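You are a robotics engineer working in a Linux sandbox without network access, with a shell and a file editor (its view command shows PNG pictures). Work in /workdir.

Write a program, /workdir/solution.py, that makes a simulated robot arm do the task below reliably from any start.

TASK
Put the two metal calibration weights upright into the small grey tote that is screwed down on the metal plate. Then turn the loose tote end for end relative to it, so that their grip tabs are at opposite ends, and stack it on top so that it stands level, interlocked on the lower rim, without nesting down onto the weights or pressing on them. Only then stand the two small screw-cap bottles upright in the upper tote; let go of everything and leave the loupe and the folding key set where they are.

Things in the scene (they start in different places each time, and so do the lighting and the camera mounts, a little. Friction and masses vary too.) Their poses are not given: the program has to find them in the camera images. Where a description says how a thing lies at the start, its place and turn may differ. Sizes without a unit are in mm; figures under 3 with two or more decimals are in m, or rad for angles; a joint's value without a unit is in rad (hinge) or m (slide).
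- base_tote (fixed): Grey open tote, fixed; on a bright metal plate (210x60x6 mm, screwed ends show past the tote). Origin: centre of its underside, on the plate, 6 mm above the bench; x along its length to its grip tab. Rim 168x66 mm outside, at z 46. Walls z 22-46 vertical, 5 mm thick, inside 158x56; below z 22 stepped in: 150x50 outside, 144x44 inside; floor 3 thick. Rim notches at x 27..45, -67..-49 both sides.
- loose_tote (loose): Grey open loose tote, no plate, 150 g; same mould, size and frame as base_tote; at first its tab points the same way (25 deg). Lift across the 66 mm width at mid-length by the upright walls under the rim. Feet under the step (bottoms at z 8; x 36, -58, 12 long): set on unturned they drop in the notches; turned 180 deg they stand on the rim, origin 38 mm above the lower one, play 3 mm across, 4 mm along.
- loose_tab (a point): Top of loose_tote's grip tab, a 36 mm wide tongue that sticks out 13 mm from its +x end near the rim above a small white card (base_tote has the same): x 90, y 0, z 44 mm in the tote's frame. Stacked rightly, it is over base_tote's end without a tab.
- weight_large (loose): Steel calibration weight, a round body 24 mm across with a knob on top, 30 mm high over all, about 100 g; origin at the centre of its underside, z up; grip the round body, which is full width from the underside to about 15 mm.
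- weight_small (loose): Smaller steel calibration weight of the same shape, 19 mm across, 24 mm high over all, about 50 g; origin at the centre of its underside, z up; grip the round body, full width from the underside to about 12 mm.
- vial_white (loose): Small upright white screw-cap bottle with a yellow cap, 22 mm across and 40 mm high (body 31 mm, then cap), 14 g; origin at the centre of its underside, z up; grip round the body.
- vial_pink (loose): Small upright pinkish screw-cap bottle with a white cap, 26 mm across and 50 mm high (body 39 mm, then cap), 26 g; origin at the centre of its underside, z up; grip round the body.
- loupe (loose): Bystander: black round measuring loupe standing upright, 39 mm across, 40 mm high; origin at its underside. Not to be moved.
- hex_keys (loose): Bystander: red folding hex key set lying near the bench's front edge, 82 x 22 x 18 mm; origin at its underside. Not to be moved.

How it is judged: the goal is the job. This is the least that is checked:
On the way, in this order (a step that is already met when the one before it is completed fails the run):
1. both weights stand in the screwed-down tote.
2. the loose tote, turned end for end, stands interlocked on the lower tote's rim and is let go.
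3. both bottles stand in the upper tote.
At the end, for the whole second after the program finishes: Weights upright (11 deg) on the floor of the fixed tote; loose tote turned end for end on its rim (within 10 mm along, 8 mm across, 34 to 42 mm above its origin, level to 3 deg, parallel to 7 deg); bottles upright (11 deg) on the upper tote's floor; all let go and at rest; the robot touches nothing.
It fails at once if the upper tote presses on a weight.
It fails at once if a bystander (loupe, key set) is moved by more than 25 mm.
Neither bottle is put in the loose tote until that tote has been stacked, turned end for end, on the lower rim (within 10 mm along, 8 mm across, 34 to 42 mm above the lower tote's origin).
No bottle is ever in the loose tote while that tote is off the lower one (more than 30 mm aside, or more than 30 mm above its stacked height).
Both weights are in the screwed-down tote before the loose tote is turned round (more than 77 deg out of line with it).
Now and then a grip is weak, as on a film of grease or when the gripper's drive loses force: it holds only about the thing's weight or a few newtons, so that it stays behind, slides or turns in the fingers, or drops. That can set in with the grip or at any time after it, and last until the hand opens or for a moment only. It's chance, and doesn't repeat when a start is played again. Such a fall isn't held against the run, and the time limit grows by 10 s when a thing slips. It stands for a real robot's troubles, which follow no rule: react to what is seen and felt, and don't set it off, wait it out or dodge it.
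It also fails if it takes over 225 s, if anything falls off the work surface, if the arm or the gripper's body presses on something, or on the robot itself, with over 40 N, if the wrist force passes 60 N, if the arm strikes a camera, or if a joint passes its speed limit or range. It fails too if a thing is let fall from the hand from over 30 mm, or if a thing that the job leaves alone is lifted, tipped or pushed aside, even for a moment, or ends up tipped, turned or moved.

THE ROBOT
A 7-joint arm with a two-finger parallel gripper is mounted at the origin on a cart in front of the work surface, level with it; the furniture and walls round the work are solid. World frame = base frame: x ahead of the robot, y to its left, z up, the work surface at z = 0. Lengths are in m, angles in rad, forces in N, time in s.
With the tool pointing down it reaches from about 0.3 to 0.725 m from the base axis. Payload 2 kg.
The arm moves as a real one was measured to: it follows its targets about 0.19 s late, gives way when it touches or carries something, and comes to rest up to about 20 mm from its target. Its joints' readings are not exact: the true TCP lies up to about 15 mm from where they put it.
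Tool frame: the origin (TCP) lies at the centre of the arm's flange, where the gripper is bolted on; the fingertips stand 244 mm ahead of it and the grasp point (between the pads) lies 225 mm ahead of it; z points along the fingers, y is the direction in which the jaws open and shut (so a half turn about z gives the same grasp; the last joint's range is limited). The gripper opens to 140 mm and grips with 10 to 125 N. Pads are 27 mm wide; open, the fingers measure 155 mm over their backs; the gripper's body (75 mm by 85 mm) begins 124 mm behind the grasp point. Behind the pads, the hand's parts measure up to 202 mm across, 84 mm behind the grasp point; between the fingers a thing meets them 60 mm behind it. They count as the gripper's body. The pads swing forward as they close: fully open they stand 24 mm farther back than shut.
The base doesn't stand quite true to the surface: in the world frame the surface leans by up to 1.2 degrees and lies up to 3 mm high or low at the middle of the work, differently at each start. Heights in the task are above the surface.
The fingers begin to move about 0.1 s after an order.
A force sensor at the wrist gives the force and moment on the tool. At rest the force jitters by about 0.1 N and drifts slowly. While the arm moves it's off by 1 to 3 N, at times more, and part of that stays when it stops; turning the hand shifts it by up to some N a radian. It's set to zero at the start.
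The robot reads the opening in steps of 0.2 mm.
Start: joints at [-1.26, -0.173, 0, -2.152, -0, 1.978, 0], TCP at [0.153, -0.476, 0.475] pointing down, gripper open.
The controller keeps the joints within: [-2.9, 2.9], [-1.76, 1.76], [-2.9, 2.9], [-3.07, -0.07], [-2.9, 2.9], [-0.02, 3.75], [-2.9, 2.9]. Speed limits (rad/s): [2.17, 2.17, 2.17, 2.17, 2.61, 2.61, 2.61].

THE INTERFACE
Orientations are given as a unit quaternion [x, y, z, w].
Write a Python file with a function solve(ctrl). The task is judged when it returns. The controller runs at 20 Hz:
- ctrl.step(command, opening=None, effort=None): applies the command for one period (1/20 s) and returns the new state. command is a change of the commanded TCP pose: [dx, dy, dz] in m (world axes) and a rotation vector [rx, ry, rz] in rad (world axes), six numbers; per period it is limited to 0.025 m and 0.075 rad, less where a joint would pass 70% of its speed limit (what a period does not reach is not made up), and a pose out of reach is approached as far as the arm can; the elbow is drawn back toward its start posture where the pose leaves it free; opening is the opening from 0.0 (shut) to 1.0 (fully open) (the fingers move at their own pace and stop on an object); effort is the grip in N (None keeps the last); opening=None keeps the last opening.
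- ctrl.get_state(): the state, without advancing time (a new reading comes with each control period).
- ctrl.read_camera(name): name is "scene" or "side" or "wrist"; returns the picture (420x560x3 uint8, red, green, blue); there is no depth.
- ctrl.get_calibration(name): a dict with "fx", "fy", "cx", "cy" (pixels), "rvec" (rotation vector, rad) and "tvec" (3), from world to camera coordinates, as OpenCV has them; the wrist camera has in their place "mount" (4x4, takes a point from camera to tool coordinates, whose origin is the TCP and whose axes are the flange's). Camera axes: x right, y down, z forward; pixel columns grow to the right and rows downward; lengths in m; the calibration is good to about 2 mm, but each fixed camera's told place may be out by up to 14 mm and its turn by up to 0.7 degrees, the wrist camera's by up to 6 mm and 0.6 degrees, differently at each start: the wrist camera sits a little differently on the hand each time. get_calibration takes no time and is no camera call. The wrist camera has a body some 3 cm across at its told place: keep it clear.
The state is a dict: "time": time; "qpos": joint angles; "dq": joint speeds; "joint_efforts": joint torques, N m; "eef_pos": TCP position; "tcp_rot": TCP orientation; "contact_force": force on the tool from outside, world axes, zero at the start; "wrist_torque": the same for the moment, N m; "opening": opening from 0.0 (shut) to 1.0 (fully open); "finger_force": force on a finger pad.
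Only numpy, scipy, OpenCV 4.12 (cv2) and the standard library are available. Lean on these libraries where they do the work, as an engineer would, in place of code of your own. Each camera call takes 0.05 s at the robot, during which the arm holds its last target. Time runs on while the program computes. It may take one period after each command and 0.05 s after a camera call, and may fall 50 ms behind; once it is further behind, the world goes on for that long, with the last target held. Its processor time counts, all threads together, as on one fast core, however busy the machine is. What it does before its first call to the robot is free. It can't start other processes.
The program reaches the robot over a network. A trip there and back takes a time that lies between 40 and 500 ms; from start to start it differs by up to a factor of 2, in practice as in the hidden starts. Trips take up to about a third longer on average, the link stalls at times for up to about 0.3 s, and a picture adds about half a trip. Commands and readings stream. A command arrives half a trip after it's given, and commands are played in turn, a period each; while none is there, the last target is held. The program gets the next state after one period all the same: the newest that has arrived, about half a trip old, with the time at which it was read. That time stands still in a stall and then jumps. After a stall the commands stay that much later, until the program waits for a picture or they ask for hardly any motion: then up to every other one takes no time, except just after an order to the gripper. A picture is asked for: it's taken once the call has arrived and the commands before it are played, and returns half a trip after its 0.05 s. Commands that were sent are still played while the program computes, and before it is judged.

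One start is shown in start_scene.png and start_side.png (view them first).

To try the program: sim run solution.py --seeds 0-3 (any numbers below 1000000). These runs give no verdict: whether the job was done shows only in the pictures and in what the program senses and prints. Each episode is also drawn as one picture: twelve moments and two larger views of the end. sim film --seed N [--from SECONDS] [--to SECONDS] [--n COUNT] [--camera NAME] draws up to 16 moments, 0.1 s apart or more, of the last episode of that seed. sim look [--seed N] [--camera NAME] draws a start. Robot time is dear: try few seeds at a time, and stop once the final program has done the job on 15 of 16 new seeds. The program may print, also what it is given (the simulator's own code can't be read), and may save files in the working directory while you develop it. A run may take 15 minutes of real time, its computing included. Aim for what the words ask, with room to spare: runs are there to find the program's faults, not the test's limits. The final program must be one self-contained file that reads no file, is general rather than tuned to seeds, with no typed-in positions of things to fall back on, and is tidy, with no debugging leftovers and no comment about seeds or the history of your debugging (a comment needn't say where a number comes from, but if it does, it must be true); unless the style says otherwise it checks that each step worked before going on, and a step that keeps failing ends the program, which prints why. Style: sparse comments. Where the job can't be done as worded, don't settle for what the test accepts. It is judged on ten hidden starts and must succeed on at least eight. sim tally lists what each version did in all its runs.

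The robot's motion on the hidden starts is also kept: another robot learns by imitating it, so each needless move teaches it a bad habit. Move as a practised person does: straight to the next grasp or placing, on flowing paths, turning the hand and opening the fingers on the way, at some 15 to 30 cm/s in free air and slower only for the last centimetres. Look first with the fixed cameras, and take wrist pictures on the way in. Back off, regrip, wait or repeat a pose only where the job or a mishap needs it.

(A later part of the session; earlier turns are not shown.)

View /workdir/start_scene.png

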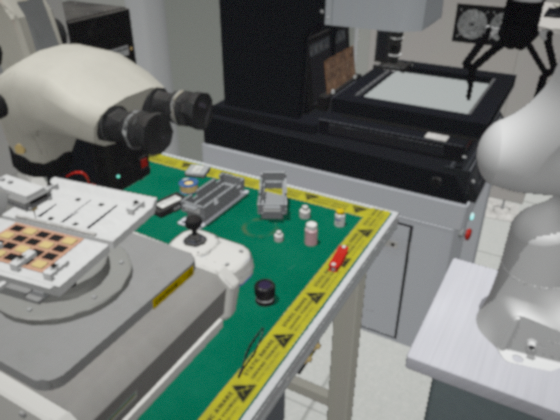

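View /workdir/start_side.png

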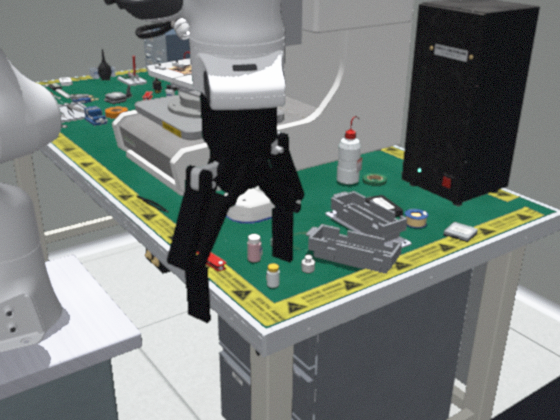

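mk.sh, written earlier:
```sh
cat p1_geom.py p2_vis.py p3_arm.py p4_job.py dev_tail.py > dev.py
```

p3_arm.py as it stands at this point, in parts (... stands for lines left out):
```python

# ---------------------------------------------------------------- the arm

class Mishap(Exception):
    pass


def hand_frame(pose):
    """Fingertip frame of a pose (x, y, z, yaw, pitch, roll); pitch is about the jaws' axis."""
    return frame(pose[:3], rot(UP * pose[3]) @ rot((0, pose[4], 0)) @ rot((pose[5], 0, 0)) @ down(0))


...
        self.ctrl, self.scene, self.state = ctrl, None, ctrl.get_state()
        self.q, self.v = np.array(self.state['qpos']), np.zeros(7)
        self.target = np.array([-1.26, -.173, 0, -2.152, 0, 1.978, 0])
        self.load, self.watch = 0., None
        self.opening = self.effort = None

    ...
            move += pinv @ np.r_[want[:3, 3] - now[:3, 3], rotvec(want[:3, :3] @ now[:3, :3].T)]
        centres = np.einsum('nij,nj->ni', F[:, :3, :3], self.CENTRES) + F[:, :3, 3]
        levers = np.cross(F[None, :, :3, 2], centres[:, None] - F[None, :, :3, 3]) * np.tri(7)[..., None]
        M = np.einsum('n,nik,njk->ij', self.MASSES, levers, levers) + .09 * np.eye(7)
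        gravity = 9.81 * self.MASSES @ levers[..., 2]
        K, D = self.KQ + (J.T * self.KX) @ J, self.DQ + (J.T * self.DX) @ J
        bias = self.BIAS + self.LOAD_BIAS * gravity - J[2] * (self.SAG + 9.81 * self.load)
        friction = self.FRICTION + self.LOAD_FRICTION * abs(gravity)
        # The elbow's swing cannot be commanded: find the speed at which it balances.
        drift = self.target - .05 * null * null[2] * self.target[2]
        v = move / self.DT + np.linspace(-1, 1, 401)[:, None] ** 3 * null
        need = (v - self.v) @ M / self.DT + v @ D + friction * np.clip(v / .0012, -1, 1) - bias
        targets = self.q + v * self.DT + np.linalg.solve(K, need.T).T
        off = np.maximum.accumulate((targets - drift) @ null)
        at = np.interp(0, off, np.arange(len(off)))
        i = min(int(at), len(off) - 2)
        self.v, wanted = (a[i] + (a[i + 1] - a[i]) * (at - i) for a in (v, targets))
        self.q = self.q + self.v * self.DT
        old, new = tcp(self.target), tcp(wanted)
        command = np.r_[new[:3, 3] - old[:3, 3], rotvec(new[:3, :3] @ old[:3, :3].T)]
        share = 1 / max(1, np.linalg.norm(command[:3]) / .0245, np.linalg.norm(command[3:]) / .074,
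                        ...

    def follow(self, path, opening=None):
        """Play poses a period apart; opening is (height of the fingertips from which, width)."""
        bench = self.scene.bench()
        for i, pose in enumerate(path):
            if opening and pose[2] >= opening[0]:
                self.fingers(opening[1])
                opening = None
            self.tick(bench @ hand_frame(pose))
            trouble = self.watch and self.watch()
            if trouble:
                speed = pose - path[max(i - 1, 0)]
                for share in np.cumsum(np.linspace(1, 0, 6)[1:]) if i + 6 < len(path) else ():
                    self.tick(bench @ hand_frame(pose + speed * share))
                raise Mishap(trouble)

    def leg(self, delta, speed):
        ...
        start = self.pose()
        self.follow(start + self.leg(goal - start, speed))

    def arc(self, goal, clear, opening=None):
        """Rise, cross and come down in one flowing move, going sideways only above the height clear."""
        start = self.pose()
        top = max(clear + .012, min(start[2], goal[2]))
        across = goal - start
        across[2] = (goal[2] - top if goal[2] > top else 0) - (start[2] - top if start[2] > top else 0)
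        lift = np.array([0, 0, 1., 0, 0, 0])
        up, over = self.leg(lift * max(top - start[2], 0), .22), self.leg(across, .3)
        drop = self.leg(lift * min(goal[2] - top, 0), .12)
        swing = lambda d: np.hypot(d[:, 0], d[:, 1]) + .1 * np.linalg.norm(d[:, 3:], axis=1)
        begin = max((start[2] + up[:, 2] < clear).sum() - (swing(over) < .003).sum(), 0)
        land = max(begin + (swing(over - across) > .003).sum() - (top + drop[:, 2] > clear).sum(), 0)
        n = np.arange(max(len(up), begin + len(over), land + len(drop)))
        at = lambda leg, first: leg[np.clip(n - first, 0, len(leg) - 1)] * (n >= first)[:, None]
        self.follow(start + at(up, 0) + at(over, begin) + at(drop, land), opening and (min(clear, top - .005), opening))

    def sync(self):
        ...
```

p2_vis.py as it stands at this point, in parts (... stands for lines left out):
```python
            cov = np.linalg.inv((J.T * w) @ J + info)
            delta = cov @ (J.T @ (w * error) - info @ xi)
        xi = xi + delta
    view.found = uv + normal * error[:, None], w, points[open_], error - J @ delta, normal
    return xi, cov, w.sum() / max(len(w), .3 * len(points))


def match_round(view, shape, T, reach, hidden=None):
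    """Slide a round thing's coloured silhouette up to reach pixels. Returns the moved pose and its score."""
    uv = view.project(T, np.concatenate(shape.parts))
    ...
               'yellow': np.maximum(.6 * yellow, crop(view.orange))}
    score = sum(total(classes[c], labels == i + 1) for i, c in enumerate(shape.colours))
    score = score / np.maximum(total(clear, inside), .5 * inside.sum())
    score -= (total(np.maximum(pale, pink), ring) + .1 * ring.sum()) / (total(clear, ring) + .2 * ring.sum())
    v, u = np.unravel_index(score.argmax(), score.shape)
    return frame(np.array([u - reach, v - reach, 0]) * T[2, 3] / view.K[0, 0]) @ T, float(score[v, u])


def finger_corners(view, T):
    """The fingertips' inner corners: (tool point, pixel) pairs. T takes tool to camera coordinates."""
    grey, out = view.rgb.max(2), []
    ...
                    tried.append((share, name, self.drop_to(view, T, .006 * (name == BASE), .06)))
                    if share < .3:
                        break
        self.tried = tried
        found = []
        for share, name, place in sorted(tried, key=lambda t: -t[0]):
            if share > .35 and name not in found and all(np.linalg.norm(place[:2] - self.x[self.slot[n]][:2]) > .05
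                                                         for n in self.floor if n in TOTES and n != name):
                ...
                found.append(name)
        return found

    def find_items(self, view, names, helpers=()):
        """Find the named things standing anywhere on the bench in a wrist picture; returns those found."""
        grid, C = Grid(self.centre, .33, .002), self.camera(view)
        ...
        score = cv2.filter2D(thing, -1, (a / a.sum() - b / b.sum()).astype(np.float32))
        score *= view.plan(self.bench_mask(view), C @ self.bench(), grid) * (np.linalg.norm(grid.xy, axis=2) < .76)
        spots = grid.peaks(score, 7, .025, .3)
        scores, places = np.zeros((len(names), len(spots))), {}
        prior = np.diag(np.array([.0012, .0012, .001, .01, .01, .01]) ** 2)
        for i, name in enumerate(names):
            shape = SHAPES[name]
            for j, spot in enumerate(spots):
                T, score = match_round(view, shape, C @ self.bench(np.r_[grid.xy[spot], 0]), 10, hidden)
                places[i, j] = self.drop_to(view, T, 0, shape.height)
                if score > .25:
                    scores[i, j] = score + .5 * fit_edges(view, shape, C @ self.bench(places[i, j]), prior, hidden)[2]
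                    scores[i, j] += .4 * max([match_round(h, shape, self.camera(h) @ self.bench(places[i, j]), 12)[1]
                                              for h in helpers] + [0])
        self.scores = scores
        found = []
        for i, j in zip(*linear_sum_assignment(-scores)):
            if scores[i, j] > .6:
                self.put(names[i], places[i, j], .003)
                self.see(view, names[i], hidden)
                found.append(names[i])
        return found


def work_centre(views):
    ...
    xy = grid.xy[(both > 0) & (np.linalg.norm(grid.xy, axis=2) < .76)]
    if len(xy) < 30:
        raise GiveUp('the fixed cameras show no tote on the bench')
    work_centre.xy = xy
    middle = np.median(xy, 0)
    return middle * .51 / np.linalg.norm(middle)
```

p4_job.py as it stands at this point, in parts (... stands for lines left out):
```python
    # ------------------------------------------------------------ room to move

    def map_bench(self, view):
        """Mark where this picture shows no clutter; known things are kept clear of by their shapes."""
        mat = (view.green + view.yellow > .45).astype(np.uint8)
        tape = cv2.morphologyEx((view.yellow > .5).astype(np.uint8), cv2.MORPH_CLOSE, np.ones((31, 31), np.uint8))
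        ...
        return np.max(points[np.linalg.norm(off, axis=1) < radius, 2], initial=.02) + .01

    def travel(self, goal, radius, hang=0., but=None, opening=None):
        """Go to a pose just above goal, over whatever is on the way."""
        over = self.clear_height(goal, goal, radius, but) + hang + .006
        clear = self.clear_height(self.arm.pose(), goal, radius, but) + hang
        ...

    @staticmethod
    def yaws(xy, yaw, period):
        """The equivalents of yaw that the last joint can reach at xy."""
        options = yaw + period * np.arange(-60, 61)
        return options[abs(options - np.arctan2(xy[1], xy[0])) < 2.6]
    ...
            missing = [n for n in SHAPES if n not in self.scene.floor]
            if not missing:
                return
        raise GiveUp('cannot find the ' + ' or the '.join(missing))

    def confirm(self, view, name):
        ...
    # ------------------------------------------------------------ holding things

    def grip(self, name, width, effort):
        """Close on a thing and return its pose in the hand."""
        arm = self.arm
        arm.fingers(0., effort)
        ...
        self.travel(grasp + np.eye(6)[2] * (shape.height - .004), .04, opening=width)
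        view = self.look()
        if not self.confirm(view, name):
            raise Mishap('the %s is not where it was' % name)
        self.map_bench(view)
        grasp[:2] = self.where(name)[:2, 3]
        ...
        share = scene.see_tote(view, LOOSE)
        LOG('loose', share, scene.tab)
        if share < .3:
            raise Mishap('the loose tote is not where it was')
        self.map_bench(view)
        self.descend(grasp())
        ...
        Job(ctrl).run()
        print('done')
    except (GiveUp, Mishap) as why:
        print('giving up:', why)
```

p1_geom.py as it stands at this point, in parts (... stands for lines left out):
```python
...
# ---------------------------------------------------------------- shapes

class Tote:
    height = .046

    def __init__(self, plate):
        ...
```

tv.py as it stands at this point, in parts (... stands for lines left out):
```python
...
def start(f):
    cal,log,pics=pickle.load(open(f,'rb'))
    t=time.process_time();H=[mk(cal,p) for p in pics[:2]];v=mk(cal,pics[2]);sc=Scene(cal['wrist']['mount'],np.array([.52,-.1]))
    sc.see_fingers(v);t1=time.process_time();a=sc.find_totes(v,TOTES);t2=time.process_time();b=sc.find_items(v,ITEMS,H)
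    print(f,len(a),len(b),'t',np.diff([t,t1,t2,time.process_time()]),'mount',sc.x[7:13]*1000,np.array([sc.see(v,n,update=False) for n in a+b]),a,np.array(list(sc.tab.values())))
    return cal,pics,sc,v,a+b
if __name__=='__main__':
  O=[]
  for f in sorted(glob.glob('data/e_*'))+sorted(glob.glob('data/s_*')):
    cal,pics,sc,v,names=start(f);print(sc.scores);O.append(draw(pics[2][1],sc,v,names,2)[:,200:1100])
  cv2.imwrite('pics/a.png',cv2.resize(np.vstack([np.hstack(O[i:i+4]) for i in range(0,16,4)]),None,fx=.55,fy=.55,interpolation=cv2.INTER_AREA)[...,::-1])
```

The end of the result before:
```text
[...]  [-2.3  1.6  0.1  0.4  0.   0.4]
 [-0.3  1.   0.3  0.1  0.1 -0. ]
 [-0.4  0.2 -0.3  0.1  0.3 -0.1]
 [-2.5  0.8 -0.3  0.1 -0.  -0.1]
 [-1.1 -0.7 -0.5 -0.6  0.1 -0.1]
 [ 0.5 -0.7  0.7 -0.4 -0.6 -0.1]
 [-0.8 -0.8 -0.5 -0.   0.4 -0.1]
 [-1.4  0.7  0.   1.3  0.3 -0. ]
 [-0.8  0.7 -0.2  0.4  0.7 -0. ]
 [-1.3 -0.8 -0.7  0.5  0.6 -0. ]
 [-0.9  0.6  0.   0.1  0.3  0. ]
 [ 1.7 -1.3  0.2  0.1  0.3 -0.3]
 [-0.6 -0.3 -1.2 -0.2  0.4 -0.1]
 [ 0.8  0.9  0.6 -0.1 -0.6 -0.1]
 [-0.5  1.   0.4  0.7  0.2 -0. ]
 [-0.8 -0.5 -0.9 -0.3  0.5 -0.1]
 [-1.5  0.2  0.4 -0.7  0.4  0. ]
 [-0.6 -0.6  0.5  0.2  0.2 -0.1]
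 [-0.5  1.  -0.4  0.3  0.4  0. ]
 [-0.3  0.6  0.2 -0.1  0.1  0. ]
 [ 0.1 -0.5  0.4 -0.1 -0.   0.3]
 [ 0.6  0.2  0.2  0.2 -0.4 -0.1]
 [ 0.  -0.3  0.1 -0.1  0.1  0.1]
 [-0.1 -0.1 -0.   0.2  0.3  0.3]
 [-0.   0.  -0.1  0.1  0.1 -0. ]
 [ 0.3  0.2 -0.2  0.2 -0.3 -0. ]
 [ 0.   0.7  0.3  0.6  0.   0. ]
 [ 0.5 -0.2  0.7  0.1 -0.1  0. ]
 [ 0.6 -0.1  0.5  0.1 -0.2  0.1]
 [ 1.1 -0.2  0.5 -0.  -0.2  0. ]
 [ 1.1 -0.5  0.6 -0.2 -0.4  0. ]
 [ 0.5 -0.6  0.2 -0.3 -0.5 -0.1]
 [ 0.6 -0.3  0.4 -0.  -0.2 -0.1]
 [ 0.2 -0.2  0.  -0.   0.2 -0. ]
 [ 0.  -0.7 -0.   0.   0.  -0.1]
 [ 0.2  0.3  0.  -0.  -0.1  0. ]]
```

```bash
cd /workdir; sed -i 's/^DT=.025/DT=.05/' fit2.py; export OMP_NUM_THREADS=1 OPENBLAS_NUM_THREADS=1; python3 fit3.py data/r*.pkl | sed -n '11,21p'
```

```text
8 791 [0.94 0.61 0.53 0.33 0.33 0.17]
Kq [18.142 26.32  25.661 22.349 35.267 21.952 10.723]
Dq [3.693 5.687 8.152 5.486 2.302 1.458 1.506]
Kx [464.609  17.024]
Dx [39.67   2.266]
F [0.765 1.206 0.562 1.035 0.861 0.706 0.61 ]
b [ 0.052  0.072 -0.02   0.144  0.203  0.167 -0.054]
g [-0.309 -0.026 -0.028 -0.227]
arm [0.151]
Fl [ 0.131 -0.156]
[0.546 0.593 0.574 0.58  0.572 0.579 0.575 0.608 0.564 0.611 0.571 0.738 0.558 0.55  0.553 0.606 0.569 0.599 0.561 0.562 0.578 0.601 0.651 0.617 0.666 0.606 0.655 0.612 0.657 0.601 0.593 0.632 0.648 0.582 0.624 0.631
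```

```bash
cd /workdir; python3 - <<'E'
s=open('p3_arm.py').read()
a=s.index("    KQ =");b=s.index("    MASSES")
s=s[:a]+'''    KQ = np.diag([18.1, 26.3, 25.7, 22.3, 35.3, 22., 10.7])
    DQ = np.diag([3.7, 5.7, 8.2, 5.5, 2.3, 1.5, 1.5])
    KX, DX = np.repeat([465., 17.], 3), np.repeat([39.7, 2.27], 3)
    FRICTION, LOAD_FRICTION = np.array([.77, .81, .56, 1.04, .86, .71, .61]), np.array([0, .013, 0, 0, 0, 0, 0])
    BIAS, LOAD_BIAS = np.array([.05, .07, -.02, .14, .2, .17, -.05]), np.array([0, -.003, -.023, -.003, 0, 0, 0])
    SAG = 3.1
'''+s[b:]
s=s.replace(".09 * np.eye(7)",".16 * np.eye(7)")
s=s.replace("""        drift = self.target - .05 * null * null[2] * self.target[2]
""","""        G = joint_frames(self.target)
        swing = np.linalg.svd(jacobian(G, p))[2][-1]
        swing *= np.sign(swing @ null)
        drift = self.target - .05 * swing * swing[2] * self.target[2]
""").replace("(targets - drift) @ null","(targets - drift) @ swing").replace("old, new = tcp(self.target), tcp(wanted)","old, new = G[-1] @ FLANGE, tcp(wanted)")
s=s.replace("""    def arc(self, goal, clear, opening=None):
        \"\"\"Rise, cross and come down in one flowing move, going sideways only above the height clear.\"\"\"
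""","""    def arc(self, goal, clear, opening=None, creep=0.):
        \"\"\"Rise, cross and come down in one flowing move: sideways only above clear, slowly for the last creep.\"\"\"
""")
s=s.replace("""        drop = self.leg(lift * min(goal[2] - top, 0), .12)
""","""        creep = np.clip(top - goal[2], 0, creep)
        drop, last = self.leg(lift * min(goal[2] + creep - top, 0), .15), self.leg(-lift * creep, .015)
""")
s=s.replace("""        n = np.arange(max(len(up), begin + len(over), land + len(drop)))
""","""        touch = max(land + len(drop) - len(last) // 2, begin + len(over) - 2) if creep else 0
        n = np.arange(max(len(up), begin + len(over), land + len(drop), touch + len(last)))
""").replace("""self.follow(start + at(up, 0) + at(over, begin) + at(drop, land), opening and""","""path = start + at(up, 0) + at(over, begin) + at(drop, land) + at(last, touch)
        self.follow(path, opening and""").replace("swing = lambda d","stray = lambda d").replace("swing(over","stray(over")
s=s.replace("""            trouble = self.watch and self.watch()
            if trouble:
""","""            pushed = pushed + 1 if np.linalg.norm(self.state['contact_force'] - rest) > 14 else 0
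            slipped = self.gripped is not None and self.width < self.gripped - .002
            if pushed > 2 or slipped:
""").replace("raise Mishap(trouble)","raise Slip('the grip gave way') if slipped else Mishap('the hand met something')")
s=s.replace("        bench = self.scene.bench()\n","        bench, rest, pushed = self.scene.bench(), np.array(self.state['contact_force']), 0\n")
s=s.replace("self.load, self.watch = 0., None","self.load, self.gripped = 0., None")
s=s.replace("class Mishap(Exception):\n    pass\n","class Mishap(Exception):\n    pass\n\n\nclass Slip(Mishap):\n    pass\n")
s=s.replace("""            if opening and pose[2] >= opening[0]:""","""            if opening and (pose[2] >= opening[0] or i == len(path) - 1):""")
open('p3_arm.py','w').write(s)

s=open('p2_vis.py').read()
s=s.replace("    view.found = uv + normal * error[:, None], w, points[open_], error - J @ delta, normal\n","").replace("        self.tried = tried\n","").replace("        self.scores = scores\n","").replace("    work_centre.xy = xy\n","")
s=s.replace('''def finger_corners(''','''def match_outline(view, shape, T, reach, clear):
    """Like match_round, by being brighter than the surroundings all round, so that it works inside a tote too."""
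    hull = cv2.convexHull(view.project(T, np.concatenate(shape.parts)).astype(np.float32))[:, 0]
    hull = np.r_[hull, hull[:1]]
    run = np.r_[0, np.cumsum(np.linalg.norm(np.diff(hull, axis=0), axis=1))]
    rim = np.stack([np.interp(np.arange(36) * run[-1] / 36, run, c) for c in hull.T], 1)
    out = (rim - rim.mean(0)) / np.linalg.norm(rim - rim.mean(0), axis=1)[:, None]
    shifts = Grid((0, 0), reach, 1.5).xy.reshape(-1, 2)
    inner, outer = (shifts[:, None] + rim + out * d for d in (-2.5, 2.5))
    rise = np.log((sample(view.rgb, inner) + 10) / (sample(view.rgb, outer) + 10))[..., ::2].max(2)
    seen = sample(clear, inner) * sample(clear, outer)
    score = (np.clip(rise / .3, -.5, 1) * seen).sum(1) / np.maximum(seen.sum(1), 24)
    return frame(np.r_[shifts[score.argmax()], 0] * T[2, 3] / view.K[0, 0]) @ T, score.max()


def lying(shape, yaw):
    """Pose of a round thing on its side, its middle over the origin and its top toward yaw."""
    return frame(UP * shape.radius, rot(UP * yaw) @ rot((0, np.pi / 2, 0))) @ frame(-UP * shape.height / 2)


def finger_corners(''')
a=s.index("    def find_items");b=s.index("        scores, places =")
s=s[:a]+'''    def blobs(self, view, hidden):
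        """Bench places of the small pale or coloured things in a wrist picture."""
        grid, C = Grid(self.centre, .33, .002), self.camera(view)
        thing = np.maximum(np.maximum(view.pale, view.pink), view.orange)
        thing = np.maximum(thing, view.yellow * (cv2.blur(view.yellow, (61, 61)) < .16)) * view.clear * (hidden == 0)
        thing = view.plan(thing, C @ self.bench(height=.02), grid)
        r = np.linalg.norm(Grid((0, 0), .026, .002).xy, axis=2)
        a, b = r < .0095, (r > .017) & (r < .024)
        score = cv2.filter2D(thing, -1, (a / a.sum() - b / b.sum()).astype(np.float32))
        score *= view.plan(self.bench_mask(view), C @ self.bench(), grid) * (np.linalg.norm(grid.xy, axis=2) < .76)
        return [np.r_[grid.xy[i], 0] for i in grid.peaks(score, 7, .025, .3)]

    def search(self, view, name, spots, hidden):
        """Best (score, pose in the bench's frame) of a round thing standing or lying near one of the (x, y, floor) spots."""
        shape, C, tried = SHAPES[name], self.camera(view) @ self.bench(), []
        clear = view.clear * (hidden == 0)
        for spot in spots:
            if not sample(cv2.dilate(clear, disc(10)), view.project(C, [spot + UP * .01]))[0, 0]:
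                continue
            for stance in [np.eye(4)] + [lying(shape, yaw) for yaw in np.arange(16) * np.pi / 8]:
                T = C @ frame(spot) @ stance
                T, score = match_outline(view, shape, T, .017 * view.K[0, 0] / T[2, 3], clear)
                eye, middle = inv(C)[:3, 3], apply(inv(C) @ T, UP * shape.height / 2)
                level = spot[2] + apply(stance, UP * shape.height / 2)[2]
                xy = (eye + (middle - eye) * (eye[2] - level) / (eye[2] - middle[2]))[:2]
                tried.append((score, frame(np.r_[xy, spot[2]]) @ stance))
        tried.sort(key=lambda t: -t[0])
        best = (0., None)
        for _, T in [t for t in tried if lean(t[1]) < 1][:3] + [t for t in tried if lean(t[1]) > 1][:8]:
            spread = (.002, .002, .0003, .01, .01, .01) if lean(T) < 1 else (.0003, .003, .002, .15, .01, .01)
            xi, _, share = fit_edges(view, shape, C @ T, np.diag(np.array(spread) ** 2), hidden)
            T = T @ twist(xi)
            score = .6 * match_outline(view, shape, C @ T, 1.5, clear)[1] + .6 * share
            score += .3 * match_round(view, shape, C @ T, 1, hidden, 0)[1]
            best = max(best, (score, T), key=lambda b: b[0])
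        return best

    def find_items(self, view, names, helpers):
        """Find the named things standing anywhere on the bench in a wrist picture; the helper views tell them apart."""
        C, hidden = self.camera(view), self.cover(view, self.floor)
        spots = self.blobs(view, hidden)
'''+s[b:]
s=s.replace("self.bench(np.r_[grid.xy[spot], 0]), 10","self.bench(spot), 10")
s=s.replace("""        found = []
        for i, j in""","        for i, j in").replace("""                found.append(names[i])
        return found
""","").replace("scores[i, j] > .6","scores[i, j] > .9")
s=s.replace("def match_round(view, shape, T, reach, hidden=None):","def match_round(view, shape, T, reach, hidden=None, alone=1):").replace("    score -= (total(","    score -= alone * (total(")
open('p2_vis.py','w').write(s)
E
cat > p4_job.py <<'E'


# ---------------------------------------------------------------- the job

STACKED, FLOOR = .038, .003
LIFT = np.array([0, 0, 1., 0, 0, 0])
TRIES = 5


class Job:
    def __init__(self, ctrl):
        self.arm = Arm(ctrl)
        self.fixed = [View(ctrl.read_camera(n), ctrl.get_calibration(n)) for n in ('scene', 'side')]
        self.scene = self.arm.scene = Scene(np.array(ctrl.get_calibration('wrist')['mount']), work_centre(self.fixed))
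        self.grid = Grid(self.scene.centre, .37, .0025)
        self.free, self.mat = np.zeros((2, *self.grid.size), np.uint8)
        self.askew = {}

    def where(self, name):
        return self.askew[name] if name in self.askew else inv(self.scene.bench()) @ self.scene.pose(name)

    def middle(self, name):
        return apply(self.where(name), UP * SHAPES[name].height / 2)

    def set_pose(self, name, T):
        """Record a pose; things that do not stand level are kept outside the filter."""
        self.askew.pop(name, None)
        self.scene.put(name, np.r_[T[:2, 3], heading(T)], .002, T[2, 3])
        if lean(T) > (.045 if name == LOOSE else .5):
            self.askew[name] = T

    def is_in(self, name, tote):
        x, y, z = apply(inv(self.where(tote)), self.middle(name))
        return abs(x) < .072 and abs(y) < .022 and 0 < z < .034

    def stands_in(self, name, tote):
        return name not in self.askew and self.is_in(name, tote)

    def look(self):
        view = self.arm.picture()
        if self.arm.gripped is None:
            self.scene.see_fingers(view)
        return view

    def cover(self, view, names, grow=2):
        C, out = self.scene.camera(view) @ self.scene.bench(), np.zeros(view.dark.shape, np.uint8)
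        for name in names:
            out |= view.silhouette(C @ self.where(name), SHAPES[name].parts)
        return cv2.dilate(out, disc(grow))

    # ------------------------------------------------------------ room to move

    def map_bench(self, view):
        """Mark where this picture shows no clutter; known things are kept clear of by their shapes."""
        tape = cv2.morphologyEx((view.yellow > .5).astype(np.uint8), cv2.MORPH_CLOSE, np.ones((31, 31), np.uint8))
        bare = (view.green + view.yellow > .45) | tape & (view.pale + view.red < .5) | (self.cover(view, self.scene.floor, 4) > 0)
        edge = (self.scene.bench_mask(view) == 0) & (cv2.dilate(tape, np.ones((61, 61), np.uint8)) > 0)
        C = self.scene.camera(view) @ self.scene.bench()
        self.free |= view.plan((bare | edge) * view.clear, C, self.grid) > .5
        self.mat |= view.plan(view.green * view.clear, C, self.grid) > .5

    def obstacles(self, but):
        """Points on the tops of things. Clutter is taken to be the taller the farther it is from bare bench."""
        taken = cv2.morphologyEx(1 - self.free, cv2.MORPH_OPEN, disc(2))
        depth = cv2.distanceTransform(taken, cv2.DIST_L2, 3) * self.grid.step
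        near = (taken > 0) & (depth < .08)
        out = [np.c_[self.grid.xy[near], np.minimum(.04 + 1.6 * depth[near], .11)]]
        for name in self.scene.floor:
            if name != but:
                shape = SHAPES[name]
                out.append(apply(self.where(name), shape.points if name in TOTES else np.concatenate(shape.parts)))
        return np.concatenate(out)

    def clear_height(self, a, b, radius, but):
        points = self.obstacles(but)
        way, off = b[:2] - a[:2], points[:, :2] - a[:2]
        off = off - np.clip(off @ way / (way @ way + 1e-9), 0, 1)[:, None] * way
        return np.max(points[np.linalg.norm(off, axis=1) < radius, 2], initial=.02) + .01

    def approach(self, goal, radius, hang=0., carried=None, opening=None):
        """Go to a pose just above goal, over whatever is on the way."""
        over = self.clear_height(goal, goal, radius, carried) + hang + .006
        clear = self.clear_height(self.arm.pose(), goal, radius, carried) + hang
        self.arm.arc(np.r_[goal[:2], max(over, goal[2] + .02), goal[3:]], clear, opening)

    def descend(self, goal, creep=0.):
        self.arm.arc(goal, self.arm.pose()[2] - .012, creep=creep)

    @staticmethod
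    def hand_room(points, pose, width):
        """Least gap between the hand and the things under these points."""
        points = np.concatenate([points * (1, 1, share) for share in (1, .6, .3)])
        local = apply(inv(hand_frame(pose)), points)
        room = .1
        for x, y, back, front in ((.0135, width / 2 + .0075, -.05, 0), (.02, width / 2 + .036, -.14, -.052), (.05, .065, -.35, -.14)):
            gap = np.c_[abs(local[:, :2]) - (x, y), np.maximum(local[:, 2] - front, back - local[:, 2])]
            room = np.min(np.where(gap.max(1) > 0, np.linalg.norm(np.maximum(gap, 0), axis=1), gap[:, :2].max(1)), initial=room)
        return room

    def around(self, name, radius):
        points = self.obstacles(name)
        return points[np.linalg.norm(points[:, :2] - self.middle(name)[:2], axis=1) < radius]

    @staticmethod
    def yaws(xy, yaw, period):
        """The equivalents of yaw that the last joint can reach at xy."""
        options = yaw + period * np.arange(-80, 81)
        return options[abs(options - np.arctan2(xy[1], xy[0])) < 2.6]

    def nearest_yaw(self, xy, yaw, period):
        options = self.yaws(xy, yaw, period)
        return options[abs(options - self.arm.pose()[3]).argmin()]

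    # ------------------------------------------------------------ finding things

    def overviews(self):
        start, centre = self.arm.pose(), self.scene.centre
        aim = centre + .03 * (start[:2] - centre) / np.linalg.norm(start[:2] - centre)
        for shift in ((0, 0), (.06, -.07), (-.03, .08)):
            self.arm.arc(np.r_[aim + shift, .29, 0, 0, 0], .13, .14)
            yield self.look()

    def survey(self):
        scene = self.scene
        missing = lambda names: [n for n in names if n not in scene.floor]
        for view in self.overviews():
            if missing(TOTES):
                scene.find_totes(view, missing(TOTES))
            if not missing(TOTES):
                scene.find_items(view, missing(ITEMS), self.fixed)
                self.map_bench(view)
            if not missing(SHAPES):
                return
        raise GiveUp('cannot find the ' + ' or the '.join(missing(SHAPES)))

    def confirm(self, view, name):
        """Check that a round thing stands about where it is thought to be, and refine its place."""
        scene, shape = self.scene, SHAPES[name]
        T = scene.camera(view) @ scene.pose(name)
        moved, score = match_outline(view, shape, T, 12, view.clear)
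        if np.linalg.norm((moved - T)[:3, 3]) > .003:
            scene.put(name, scene.drop_to(view, moved, scene.floor[name], shape.height), .002, scene.floor[name])
        share = scene.see(view, name)
        LOG('confirm', name, score, share, (moved - T)[:3, 3] * 1000)
        return score + share > .85

    def spot_item(self, view, name, near=None):
        """Search a picture for a lost weight or bottle, on the bench and in the open totes."""
        scene = self.scene
        others = [n for n in SHAPES if n != name]
        totes = [LOOSE] if self.seated() else TOTES
        things = [n for n in others if n in ITEMS and not (self.seated() and self.is_in(n, BASE))]
        covered = self.cover(view, others)
        floors = [apply(self.where(t), (x, 0, FLOOR)) for t in totes for x in (-.056, -.028, 0, .028, .056)]
        found = [scene.search(view, name, [p for p in spots if near is None or np.linalg.norm((p - near)[:2]) < .04], hidden)
                 for spots, hidden in ((scene.blobs(view, covered), covered), (floors, self.cover(view, things)))]
        score, T = max(found, key=lambda f: f[0])
        LOG('search', name, [round(f[0], 2) for f in found], None if T is None else np.r_[T[:3, 3] * 1000, np.degrees(lean(T))])
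        if score > .85:
            self.set_pose(name, T)
        return score > .85

    def spot_tote(self, view, guesses):
        """Search a picture for the loose tote in any slightly tipped pose near the guesses."""
        C, shape = self.scene.camera(view) @ self.scene.bench(), SHAPES[LOOSE]
        wide = np.diag(np.array([.006, .005, .005, .08, .06, .06]) ** 2)
        fits = [(0., None)]
        for T in guesses:
            for spread in (wide, wide / 4):
                xi, _, share = fit_edges(view, shape, C @ T, spread)
                T = T @ twist(xi)
            fits.append((share, T))
        share, T = max(fits, key=lambda f: f[0])
        LOG('tote search', share, None if T is None else np.r_[T[:3, 3] * 1000, np.degrees([heading(T), lean(T)])])
        if share > .33:
            self.set_pose(LOOSE, T)
        return share > .33

    def recover(self, name):
        """After a mishap: let go, and find the thing again."""
        arm, scene = self.arm, self.scene
        if arm.gripped is not None and arm.width > .008:
            self.lower_until_down()
        view = self.release(max(arm.width + .014, .04) if name in ITEMS else .085)
        here = arm.pose()
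        if name in ITEMS:
            if self.spot_item(view, name, here[:3]) or any(self.spot_item(v, name) for v in self.overviews()):
                return
        else:
            if self.spot_tote(view, [self.where(LOOSE), self.seat()]):
                return
            for view in self.overviews():
                self.askew.pop(LOOSE, None)
                places = [g + UP * flip for g in scene.tote_guesses(view, 3) for flip in (0, np.pi)]
                tips = [twist(np.r_[0, 0, z, roll, pitch, 0]) for z, roll, pitch in
                        ((0, 0, 0), (.045, 0, 0), (.022, 0, .3), (.022, 0, -.3), (.02, .5, 0), (.02, -.5, 0))]
                if self.spot_tote(view, [self.seat()] + [frame(np.r_[p[:2], 0], rot(UP * p[2])) @ t for p in places for t in tips]):
                    return
        raise GiveUp('cannot find the %s again' % name)

    # ------------------------------------------------------------ holding things

    def grip(self, name, width, effort):
        """Close on a thing and return its pose in the hand."""
        arm = self.arm
        arm.fingers(0., effort)
        arm.wait(lambda: arm.width < width, 1.8)
        firm = arm.wait(lambda: arm.state['finger_force'] > .7 * effort, .4)
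        arm.sync()
        LOG('grip', name, arm.width * 1000, arm.state['finger_force'])
        if not firm or abs(arm.width + .002 - width) > .003:
            raise Mishap('no firm grip on the ' + name)
        arm.gripped, arm.load = arm.width, SHAPES[name].mass
        held = inv(hand_frame(arm.pose())) @ self.where(name)
        held[1, 3] -= apply(held, UP * SHAPES[name].height / 2)[1]
        return held

    def in_hand(self, view, name, held):
        """The thing's pose in the hand as the picture shows it; it may have slid or turned between the pads."""
        arm, shape = self.arm, SHAPES[name]
        if arm.width < .008:
            raise Mishap('the %s was lost' % name)
        C = inv(self.scene.lens()) @ TIP
        spread = np.diag(np.array([.0015, .0007, .002, .01, .04, .01]) ** 2)

        def fit(slide, turn):
            T = frame(UP * (slide - .01), rot((0, turn, 0))) @ frame(UP * .01) @ held
            xi, _, share = fit_edges(view, shape, C @ T, spread)
            T = T @ twist(xi)
            if name in ITEMS:
                share = .5 * share + .3 * match_outline(view, shape, C @ T, 1.5, view.clear)[1]
            return share - slide - .05 * abs(turn), T

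        best = fit(0, 0)
        LOG('in hand', name, best[0], untwist(inv(held) @ best[1]) * 1000, arm.width * 1000)
        if best[0] < .36 or arm.width < arm.gripped - .002:
            turns = (0, -.12, .12, -.25, .25, -.4, .4) if name == LOOSE else (0, -.2, .2)
            best = max([best] + [fit(s, t) for s in np.arange(0, shape.height - .005, .006) for t in turns], key=lambda f: f[0])
            LOG('   wide', name, best[0], untwist(inv(held) @ best[1]) * 1000)
        arm.gripped = arm.width
        return best[1] if best[0] > .2 else held

    def carry(self, name, held, goal, radius):
        """Bring a thing to just above goal(held); returns a picture from there and the pose in the hand."""
        for _ in range(TRIES):
            pose = goal(held)
            hang = pose[2] - apply(hand_frame(pose) @ held, np.concatenate(SHAPES[name].parts))[:, 2].min()
            try:
                self.approach(pose, radius, hang, name)
                arrived = True
            except Slip:
                if self.arm.width < .008:
                    raise
                arrived = False
            view = self.look()
            held = self.in_hand(view, name, held)
            if arrived:
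                return view, held
        raise Mishap('the %s keeps sliding' % name)

    def lower_until_down(self):
        """Lower whatever is in the hand until it is felt to stand on something."""
        arm = self.arm
        arm.gripped = None
        self.look()
        for _ in range(12):
            goal = arm.pose() - LIFT * min(.012, arm.pose()[2] - .003)
            arm.line(goal, .03)
            arm.picture()
            if arm.pose()[2] > goal[2] + .004 or goal[2] < .004:
                return

    def release(self, width):
        arm = self.arm
        arm.gripped, arm.load = None, 0.
        arm.fingers(width)
        for _ in range(3):
            arm.tick()
        return self.look()

    # ------------------------------------------------------------ weights and bottles

    def place_in(self, name, tote):
        """A free place on the tote's floor, in the tote's frame, on the side the thing comes from if possible."""
        T = inv(self.where(tote))
        taken = [apply(T, self.middle(n))[0] for n in ITEMS if n != name and self.is_in(n, tote)]
        wish = .028 * np.sign(apply(T, self.middle(name))[0])
        room = lambda x: min([abs(x - t) for t in taken] + [.052])
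        return np.array([max(np.arange(-.038, .039, .002), key=lambda x: 9 * room(x) - abs(x - wish)), 0, FLOOR])

    def item_grasp(self, name, end_yaw):
        shape, T, now = SHAPES[name], self.where(name), self.arm.pose()
        points, options = self.around(name, .09), []
        for gap in (.009, .006, .004):
            width = 2 * (shape.radius + gap)
            for yaw in self.yaws(T[:2, 3], end_yaw, np.pi / 12):
                pose = np.r_[T[:3, 3] + UP * (.0035 if shape.height < .035 else .005), yaw, 0, 0]
                room = min(self.hand_room(points, pose, width), .006)
                turning = abs(yaw - now[3]) + .55 * abs(wrap(2 * (yaw - end_yaw))) + .2 * abs(yaw)
                options.append((turning - 600 * room - 150 * gap, pose, width, room))
            if min(options, key=lambda o: o[0])[3] >= .006:
                break
        LOG('room', min(options, key=lambda o: o[0])[3] * 1000)
        return min(options, key=lambda o: o[0])[1:3]

    def move_item(self, name, tote):
        arm, scene, shape = self.arm, self.scene, SHAPES[name]
        end_yaw = heading(self.where(tote)) + np.pi / 2
        grasp, width = self.item_grasp(name, end_yaw)
        self.approach(grasp + LIFT * (shape.height - .004), .04, opening=width)
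        view = self.look()
        if not self.confirm(view, name):
            raise Mishap('the %s is not where it was' % name)
        self.map_bench(view)
        grasp[:2] = self.where(name)[:2, 3]
        self.descend(grasp)
        held = frame(self.grip(name, 2 * shape.radius, 30.)[:3, 3], down(0))

        place = self.place_in(name, tote)
        yaw = self.nearest_yaw(self.where(tote)[:2, 3], end_yaw, np.pi)

        def goal(held):
            tipped = rotvec(down(0) @ held[:3, :3])[1]
            pose = np.r_[0, 0, 0, yaw, np.clip(-tipped, -.15, .15) * (abs(tipped) > .12), 0]
            pose[:3] = apply(self.where(tote), place) - apply(hand_frame(pose), held[:3, 3]) - UP * .0005
            return pose

        view, held = self.carry(name, held, goal, .035)
        hidden = cv2.dilate(view.silhouette(inv(scene.lens()) @ TIP @ held, shape.parts), disc(3))
        LOG('tote', scene.see_tote(view, tote, hidden | self.cover(view, [n for n in ITEMS if n != name and self.is_in(n, tote)])), scene.tab)
        self.descend(goal(held), .006)
        view = self.release(2 * shape.radius + .014)
        floor = apply(self.where(tote), place)[2]
        self.set_pose(name, frame(np.r_[apply(hand_frame(arm.pose()), held[:3, 3])[:2], floor]))
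        if not self.confirm(view, name):
            raise Mishap('the %s is not seen standing in the tote' % name)
        LOG('placed', name, apply(inv(self.where(tote)), self.where(name)[:3, 3]) * 1000)

    def stand_up(self, name):
        raise GiveUp('the %s lies on its side' % name)

    # ------------------------------------------------------------ the loose tote

    def seat(self):
        return self.where(BASE) @ frame(UP * STACKED) @ HALF_TURN

    def on_seat(self, T):
        T = inv(self.seat()) @ T
        return (abs(T[:3, 3]) < (.007, .0055, .0035)).all() and lean(T) < .04 and abs(heading(T)) < .08

    def seated(self):
        return self.on_seat(self.where(LOOSE))

    def tote_pose(self, along, yaw):
        T = self.where(LOOSE) @ frame((along, 0, .018 - setback(.066)), down(0))
        return hand_pose(T @ (HALF_TURN if abs(wrap(heading(T) - yaw)) > np.pi / 2 else np.eye(4)), yaw)

    def tote_grasp(self):
        T, now, seat = self.where(LOOSE), self.arm.pose(), self.seat()
        points, options = self.around(LOOSE, .12), []
        for yaw in self.yaws(T[:2, 3], heading(T), np.pi):
            for gap in (.008, .006, .004):
                for along in (0, -.01, .01):
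                    room = min(self.hand_room(points, self.tote_pose(along, yaw), .066 + 2 * gap), .005)
                    for end in self.yaws(seat[:2, 3], yaw + wrap(heading(seat) - heading(T)), 2 * np.pi):
                        cost = abs(yaw - now[3]) + abs(end - yaw) - 600 * room - 300 * gap + 50 * abs(along)
                        options.append((cost, room, along, yaw, end, .066 + 2 * gap))
        if not options:
            raise GiveUp('the wrist cannot turn the loose tote far enough')
        LOG('room', min(options)[1] * 1000, np.array(min(options)[2:]) * (1000, 57.3, 57.3, 1000))
        return min(options)[2:]

    def stack(self):
        arm, scene = self.arm, self.scene
        along, yaw, end, width = self.tote_grasp()
        self.approach(self.tote_pose(along, yaw) + LIFT * .04, .055, opening=width)
        view = self.look()
        turned = heading(self.where(LOOSE))
        share = self.spot_tote(view, [self.where(LOOSE)]) if LOOSE in self.askew else scene.see_tote(view, LOOSE)
        LOG('loose', share, scene.tab)
        if share < .28:
            raise Mishap('the loose tote is not where it was')
        if abs(wrap(heading(self.where(LOOSE)) - turned)) > 1:
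            return
        self.map_bench(view)
        self.descend(self.tote_pose(along, yaw))
        held = self.grip(LOOSE, .066, 40.)

        goal = lambda held, shift=(0, 0): hand_pose(self.seat() @ frame((*shift, -.001)) @ inv(held), end)
        held = self.carry(LOOSE, held, goal, .11)[1]
        for shift in ((0, 0), (0, 0), (0, .003), (0, -.003), (.004, 0), (-.004, 0)):
            self.descend(goal(held, shift), .006)
            held = self.in_hand(self.look(), LOOSE, held)
            T = hand_frame(arm.pose()) @ held
            LOG('seated', untwist(inv(self.seat()) @ T) * 1000)
            if self.on_seat(T):
                break
            arm.line(arm.pose() + LIFT * .016)
            held = self.in_hand(self.look(), LOOSE, held)
        else:
            raise Mishap('the loose tote does not drop into the rim')
        view = self.release(.066 + .016)
        self.set_pose(LOOSE, frame(np.r_[T[:2, 3], self.seat()[2, 3]], rot(UP * heading(T))))
        share = scene.see(view, LOOSE)
        LOG('stacked', share, untwist(inv(self.seat()) @ self.where(LOOSE)) * 1000)
        if share < .28:
            raise Mishap('the loose tote is not seen on the rim')

    # ------------------------------------------------------------ all of it

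    def achieve(self, name, done, step):
        for _ in range(TRIES + 2):
            try:
                self.stand_up(name) if name in ITEMS and name in self.askew else step()
            except Mishap as what:
                print('%.1f s: %s' % (self.arm.state['time'], what))
                self.recover(name)
            if done():
                return
        raise GiveUp('the %s could not be put in its place' % name)

    def fill(self, names, tote):
        here, there = self.arm.pose()[:3], self.middle(tote)
        detour = lambda n: np.linalg.norm((self.middle(n) - here)[:2]) - np.linalg.norm((self.middle(n) - there)[:2])
        for name in sorted(names, key=detour):
            self.achieve(name, lambda: self.stands_in(name, tote), lambda: self.move_item(name, tote))

    def run(self):
        self.survey()
        self.fill(ITEMS[:2], BASE)
        self.achieve(LOOSE, self.seated, self.stack)
        self.fill(ITEMS[2:], LOOSE)
        self.arm.line(self.arm.pose() + LIFT * max(.13 - self.arm.pose()[2], 0), .2)


def solve(ctrl):
    try:
        Job(ctrl).run()
        print('done')
    except (GiveUp, Mishap) as why:
        print('giving up:', why)
E
sed -i 's/^    height = .046/    height, mass = .046, .15/' p1_geom.py
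sed -i "s/b=sc.find_items(v,ITEMS,H)/sc.find_items(v,ITEMS,H);b=[n for n in ITEMS if n in sc.floor]/; s/;print(sc.scores)//" tv.py
sh mk.sh; sim run dev.py --seeds 2-5
```

```text
seed 2: ran (65.43 s, 1.73 s of it while the program computed)
  peaks (forces smoothed over 0.04 s; joint_speed as a share of its limit): {'wrist_N': 5.41, 'joint_speed': 0.48}
  printed:
    4.9 [2] room 5.50
    7.2 [3] confirm small weight 1.00 0.51 [ 0.9 -1.9  0. ]
    8.7 [3] grip small weight 16.42 30.47
    11.0 [4] in hand small weight 0.33 [-0.1  0.1 -0.   0.7  6.6 -0. ] 16.42
    11.1 [4]    wide small weight 0.36 [   4.3    0.6   -4.4   -3.2 -136.2   -0.3]
    11.1 [4] tote 0.48 {'base': 0.14, 'loos': 0.11}
    13.5 [5] confirm small weight 0.96 0.43 [ 0.  -4.2  0. ]
    13.5 [5] placed small weight [26.9  4.3  3. ]
    13.5 [5] room 6.00
    16.2 [6] confirm large weight 0.89 0.53 [1.  2.9 0. ]
    17.8 [6] grip large weight 21.43 29.93
    20.4 [7] in hand large weight 0.24 [-0.8  0.1  0.4  0.3 11.7  0. ] 21.43
    20.4 [7]    wide large weight 0.29 [   5.1    0.3    0.8   -1.2 -185.2   -0.1]
    20.4 [7] tote 0.50 {'base': 0.19, 'loos': 0.11}
    23.0 [8] confirm large weight 0.91 0.44 [-0.8 -4.1  0. ]
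    23.0 [8] placed large weight [-29.    4.2   3. ]
    23.0 [8] room 5.00 [  0.  -92.4  80.9  82. ]
    26.3 [9] loose 0.56 {'base': 0.19, 'loos': 0.23}
    27.9 [9] grip loose tote 64.75 42.92
    32.8 [10] in hand loose tote 0.56 [-0.7 -0.3  1.  -2.8 -0.2  2.5] 64.75
    34.8 [11] in hand loose tote 0.59 [ 0.1 -0.1  0.5 -3.1 -4.5 -0.3] 64.75
    34.8 [11] seated [ 0.7 -0.3  1.2 -3.2 -7.1 -0.3]
    35.9 [12] stacked 0.56 [ 0.6 -0.2  0.  -0.   0.  -0.6]
    35.9 [12] room 6.00
    39.6 [13] confirm white bottle 0.44 0.24 [3. 8. 0.]
    39.6 s: the white bottle is not where it was
    40.8 [14] search white bottle [np.float64(0.5), 0.0] [ 447.3 -238.    -0.     0.1]
    44.0 [15] search white bottle [np.float64(1.08), np.float64(0.82)] [ 439.1 -236.3   -0.     0.3]
    44.0 [15] room 6.00
    46.6 [16] confirm white bottle 0.45 0.44 [ 5. -1.  0.]
    48.3 [16] grip white bottle 20.06 24.49
    50.9 [17] in hand white bottle 0.48 [ -0.2   0.1   0.2   0.4 -23.2  -0. ] 19.61
    50.9 [17] tote 0.56 {'base': 0.19, 'loos': 0.3}
    53.4 [18] confirm white bottle 0.71 0.60 [0.8 0.8 0. ]
    53.4 [18] placed white bottle [28.4  1.5  3. ]
    53.4 [18] room 6.00
    56.0 [19] confirm pink bottle 1.00 0.68 [ 1. -1.  0.]
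    57.7 [19] grip pink bottle 24.17 29.29
    60.2 [20] in hand pink bottle 0.48 [ 1.  -0.1 -0.9  4.8 -8.9 -0. ] 24.17
    60.2 [20] tote 0.49 {'base': 0.19, 'loos': 0.37}
    62.6 [21] confirm pink bottle 0.49 0.48 [0.8 0.8 0. ]
    62.6 [21] placed pink bottle [-27.2   0.3   3. ]
    done
    arm err rms [1.1 0.8 0.9 1.  3.7 2.5] max [ 2.4  2.6  2.2  2.4 14.1  5.1]
    key -0.44790 x [ -2.4   1.1  -0.2  -3.4  13.2  -3.3 -17.4  -1.1  -4.    0.2   0.7   0.1  -6.6   1.7  12.    9.5]
seed 3: ran (58.65 s, 1.13 s of it while the program computed)
  peaks (forces smoothed over 0.04 s; joint_speed as a share of its limit): {'wrist_N': 5.17, 'joint_speed': 0.47}
  printed:
    5.1 [2] room 6.00
    7.4 [3] confirm small weight 1.00 0.44 [ 1.9 -1.9  0. ]
    9.0 [3] grip small weight 16.19 30.34
    11.5 [4] in hand small weight 0.36 [-0.6 -0.   0.2  0.2  0.3 -0. ] 16.19
    11.5 [4] tote 0.38 {'loos': 0.11, 'base': 0.15}
    13.9 [5] confirm small weight 1.00 0.47 [0. 0. 0.]
    13.9 [5] placed small weight [27.2 -0.8  3. ]
    13.9 [5] room 6.00
    16.7 [6] confirm large weight 0.78 0.38 [-0.9  0.   0. ]
    18.3 [6] grip large weight 21.66 30.09
    20.6 [7] in hand large weight 0.38 [-0.3  0.1  0.4 -0.1 -0.3  0. ] 21.66
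    20.7 [7] tote 0.32 {'loos': 0.11, 'base': 0.22}
    23.2 [8] confirm large weight 1.00 0.43 [-0.8  0.   0. ]
    23.2 [8] placed large weight [-27.8  -1.1   3. ]
    23.2 [8] room 5.00 [  0.   90.4 -88.9  82. ]
    26.5 [9] loose 0.43 {'loos': 0.2, 'base': 0.22}
    28.1 [9] grip loose tote 64.75 43.29
    32.9 [10] in hand loose tote 0.36 [ 1.8 -0.4  1.  -6.8 -1.4 -0.6] 64.75
    35.0 [11] in hand loose tote 0.36 [ 0.  -0.  -0.  -2.2  4.1 -0.7] 64.75
    35.0 [11] seated [0.3 0.7 0.7 0.6 2.2 0.3]
    36.0 [12] stacked 0.40 [ 0.3  0.9  0.   0.  -0.   2.1]
    36.0 [12] room 6.00
    39.6 [13] confirm pink bottle 1.00 0.56 [ 2. -2.  0.]
    41.3 [13] grip pink bottle 24.40 29.50
    44.0 [14] in hand pink bottle 0.39 [ 0.4  0.  -0.4 -2.1 -5.1  0. ] 24.40
    44.1 [14] tote 0.36 {'loos': 0.25, 'base': 0.22}
    46.6 [15] confirm pink bottle 0.98 0.50 [-0.8 -0.8  0. ]
    46.6 [15] placed pink bottle [-28.    0.4   3. ]
    46.6 [15] room 6.00
    49.3 [16] confirm white bottle 1.00 0.55 [ 0. -1.  0.]
    51.0 [16] grip white bottle 20.06 29.45
    53.4 [17] in hand white bottle 0.41 [ 0.2  0.1  0.5 -1.4 -3.5 -0. ] 20.06
    53.5 [17] tote 0.34 {'loos': 0.3, 'base': 0.22}
    55.9 [18] confirm white bottle 0.99 0.56 [ 0.  -0.8  0. ]
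    55.9 [18] placed white bottle [28.1  1.2  3. ]
    done
    arm err rms [1.1 0.5 0.9 0.7 2.5 2.4] max [2.4 1.  2.1 1.3 5.  5.2]
    key -0.45294 x [ -6.7  -1.3   2.3  -2.5  17.1  -4.9 -17.6   0.3   0.3   4.5   4.7   0.6   1.4   1.4  29.1  -0. ]
seed 4: ran (54.08 s, 1.15 s of it while the program computed)
  peaks (forces smoothed over 0.04 s; joint_speed as a share of its limit): {'wrist_N': 5.47, 'joint_speed': 0.59}
  printed:
    4.8 [2] room 6.00
    7.0 [3] confirm large weight 1.00 0.53 [ 0.  -4.9  0. ]
    8.5 [3] grip large weight 21.43 29.40
    10.8 [4] in hand large weight 0.35 [ -0.1  -0.1  -0.3   0.9 -10.9   0. ] 21.43
    10.9 [4]    wide large weight 0.40 [   5.6   -0.    -9.6    0.1 -141.5    0. ]
    10.9 [4] tote 0.50 {'loos': 0.09, 'base': 0.17}
    13.3 [5] confirm large weight 0.83 0.32 [ 0.  -6.8  0. ]
    13.3 [5] placed large weight [26.9  7.4  3. ]
    13.3 [5] room 6.00
    15.5 [6] confirm small weight 1.00 0.49 [-0.9 -1.9  0. ]
    17.0 [6] grip small weight 16.19 30.50
    19.2 [7] in hand small weight 0.44 [-0.1 -0.1 -0.4  0.  -3.1 -0. ] 16.19
    19.3 [7] tote 0.50 {'loos': 0.09, 'base': 0.25}
    21.6 [8] confirm small weight 0.82 0.45 [0.  0.8 0. ]
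    21.6 [8] placed small weight [-25.9  -0.5   3. ]
    21.6 [8] room 5.00 [  0.  -96.3 -99.3  82. ]
    24.8 [9] loose 0.53 {'loos': 0.17, 'base': 0.25}
    26.5 [9] grip loose tote 64.75 42.92
    28.7 [10] in hand loose tote 0.62 [-0.8  0.2  2.5  9.5 -3.   1.9] 64.75
    30.7 [11] in hand loose tote 0.59 [-0.2  0.   0.1  1.8  3.  -0. ] 64.75
    30.7 [11] seated [0.5 0.6 1.2 4.5 1.4 2.7]
    31.6 [12] stacked 0.54 [0.7 0.2 0.  0.  0.  1.9]
    31.7 [12] room 6.00
    35.3 [13] confirm white bottle 1.00 0.66 [-2. -1.  0.]
    36.9 [13] grip white bottle 20.06 25.01
    39.5 [14] in hand white bottle 0.46 [ -0.1  -0.    0.6   1.2 -12.3  -0. ] 20.06
    39.6 [14] tote 0.51 {'loos': 0.23, 'base': 0.25}
    41.9 [15] confirm white bottle 0.75 0.55 [0. 0. 0.]
    41.9 [15] placed white bottle [28.5  1.   3. ]
    41.9 [15] room 6.00
    44.6 [16] confirm pink bottle 0.83 0.66 [-2.1  2.1  0. ]
    46.2 [16] grip pink bottle 24.17 29.27
    49.0 [17] in hand pink bottle 0.47 [ 0.5 -0.1 -1.3  1.1 -1.2 -0. ] 24.17
    49.1 [17] tote 0.54 {'loos': 0.3, 'base': 0.25}
    51.4 [18] confirm pink bottle 0.68 0.55 [-0.8 -0.8  0. ]
    51.4 [18] placed pink bottle [-23.    0.6   3. ]
    done
    arm err rms [1.1 0.8 0.8 1.1 4.2 2.3] max [ 2.3  2.5  2.   2.7 15.   5.1]
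    key -0.46101 x [ -1.    2.6  -1.9  -2.   15.    0.5 -18.1  -0.4   3.8  -2.1   8.2   3.5   4.9   6.8  -4.1  -5.7]
seed 5: ran (58.62 s, 1.11 s of it while the program computed)
  peaks (forces smoothed over 0.04 s; joint_speed as a share of its limit): {'wrist_N': 6.08, 'joint_speed': 0.65}
  printed:
    4.8 [2] room 6.00
    7.2 [3] confirm large weight 0.92 0.51 [0. 0. 0.]
    8.7 [3] grip large weight 21.43 30.29
    11.5 [4] in hand large weight 0.26 [-0.4  0.1 -0.8 -1.1  4.4  0. ] 21.43
    11.6 [4]    wide large weight 0.35 [   5.4    0.2  -10.4   -0.3 -128.1   -0. ]
    11.6 [4] tote 0.51 {'base': 0.15, 'loos': 0.1}
    14.0 [5] confirm large weight 0.84 0.36 [ 0.  -6.8  0. ]
    14.0 [5] placed large weight [-30.3   7.6   3. ]
    14.0 [5] room 6.00
    16.7 [6] confirm small weight 1.00 0.52 [-0.9 -0.9  0. ]
    18.1 [6] grip small weight 16.42 31.45
    20.9 [7] in hand small weight 0.41 [ 0.2  0.2 -0.4  0.1  0.2 -0. ] 16.42
    20.9 [7] tote 0.52 {'base': 0.24, 'loos': 0.1}
    23.3 [8] confirm small weight 0.74 0.43 [0.  1.6 0. ]
    23.3 [8] placed small weight [20.8 -0.7  3. ]
    23.3 [8] room 5.00 [  0.  -83.5  84.1  82. ]
    26.4 [9] loose 0.57 {'base': 0.24, 'loos': 0.2}
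    27.9 [9] grip loose tote 64.75 42.84
    32.4 [10] in hand loose tote 0.65 [ 0.7 -0.1  1.2 -3.8  3.2  3. ] 64.75
    34.4 [11] in hand loose tote 0.64 [ 0.1 -0.   0.3 -1.  -1.3 -0. ] 64.75
    34.4 [11] seated [ 1.2 -0.2  0.9 -1.2 -6.5 -0. ]
    35.3 [12] stacked 0.62 [ 1.  -0.3  0.  -0.  -0.   1.2]
    35.3 [12] room 6.00
    39.0 [13] confirm white bottle 1.00 0.59 [ 1. -1.  0.]
    40.6 [13] grip white bottle 20.06 29.20
    43.4 [14] in hand white bottle 0.41 [  0.8  -0.1   0.9   0.7 -27.5   0. ] 20.06
    43.4 [14] tote 0.55 {'base': 0.24, 'loos': 0.27}
    45.8 [15] confirm white bottle 0.57 0.45 [0.8 0.8 0. ]
    45.8 [15] placed white bottle [-27.5   0.3   3. ]
    45.8 [15] room 6.00
    48.7 [16] confirm pink bottle 1.00 0.71 [ 0. -1.  0.]
    50.4 [16] grip pink bottle 24.40 29.30
    53.3 [17] in hand pink bottle 0.51 [ 0.7 -0.1 -1.1  2.  -0.7  0. ] 24.40
    53.3 [17] tote 0.57 {'base': 0.24, 'loos': 0.33}
    55.9 [18] confirm pink bottle 0.54 0.55 [-0.8  3.3  0. ]
    55.9 [18] placed pink bottle [26.5  1.   3. ]
    done
    arm err rms [1.2 0.9 0.8 0.7 3.3 2.9] max [2.5 1.8 1.6 1.7 8.3 7.6]
    key -0.43124 x [ -4.4   1.7   2.6  -0.7  12.3  -3.2 -16.7  -2.3   4.7   1.    0.6   4.2  -5.4   2.2  11.5  13.1]
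seed 2 drawn, picture: /workdir/pics/film_24_2.png
seed 3 drawn, picture: /workdir/pics/film_24_3.png
seed 4 drawn, picture: /workdir/pics/film_24_4.png
seed 5 drawn, picture: /workdir/pics/film_24_5.png
4 run
```

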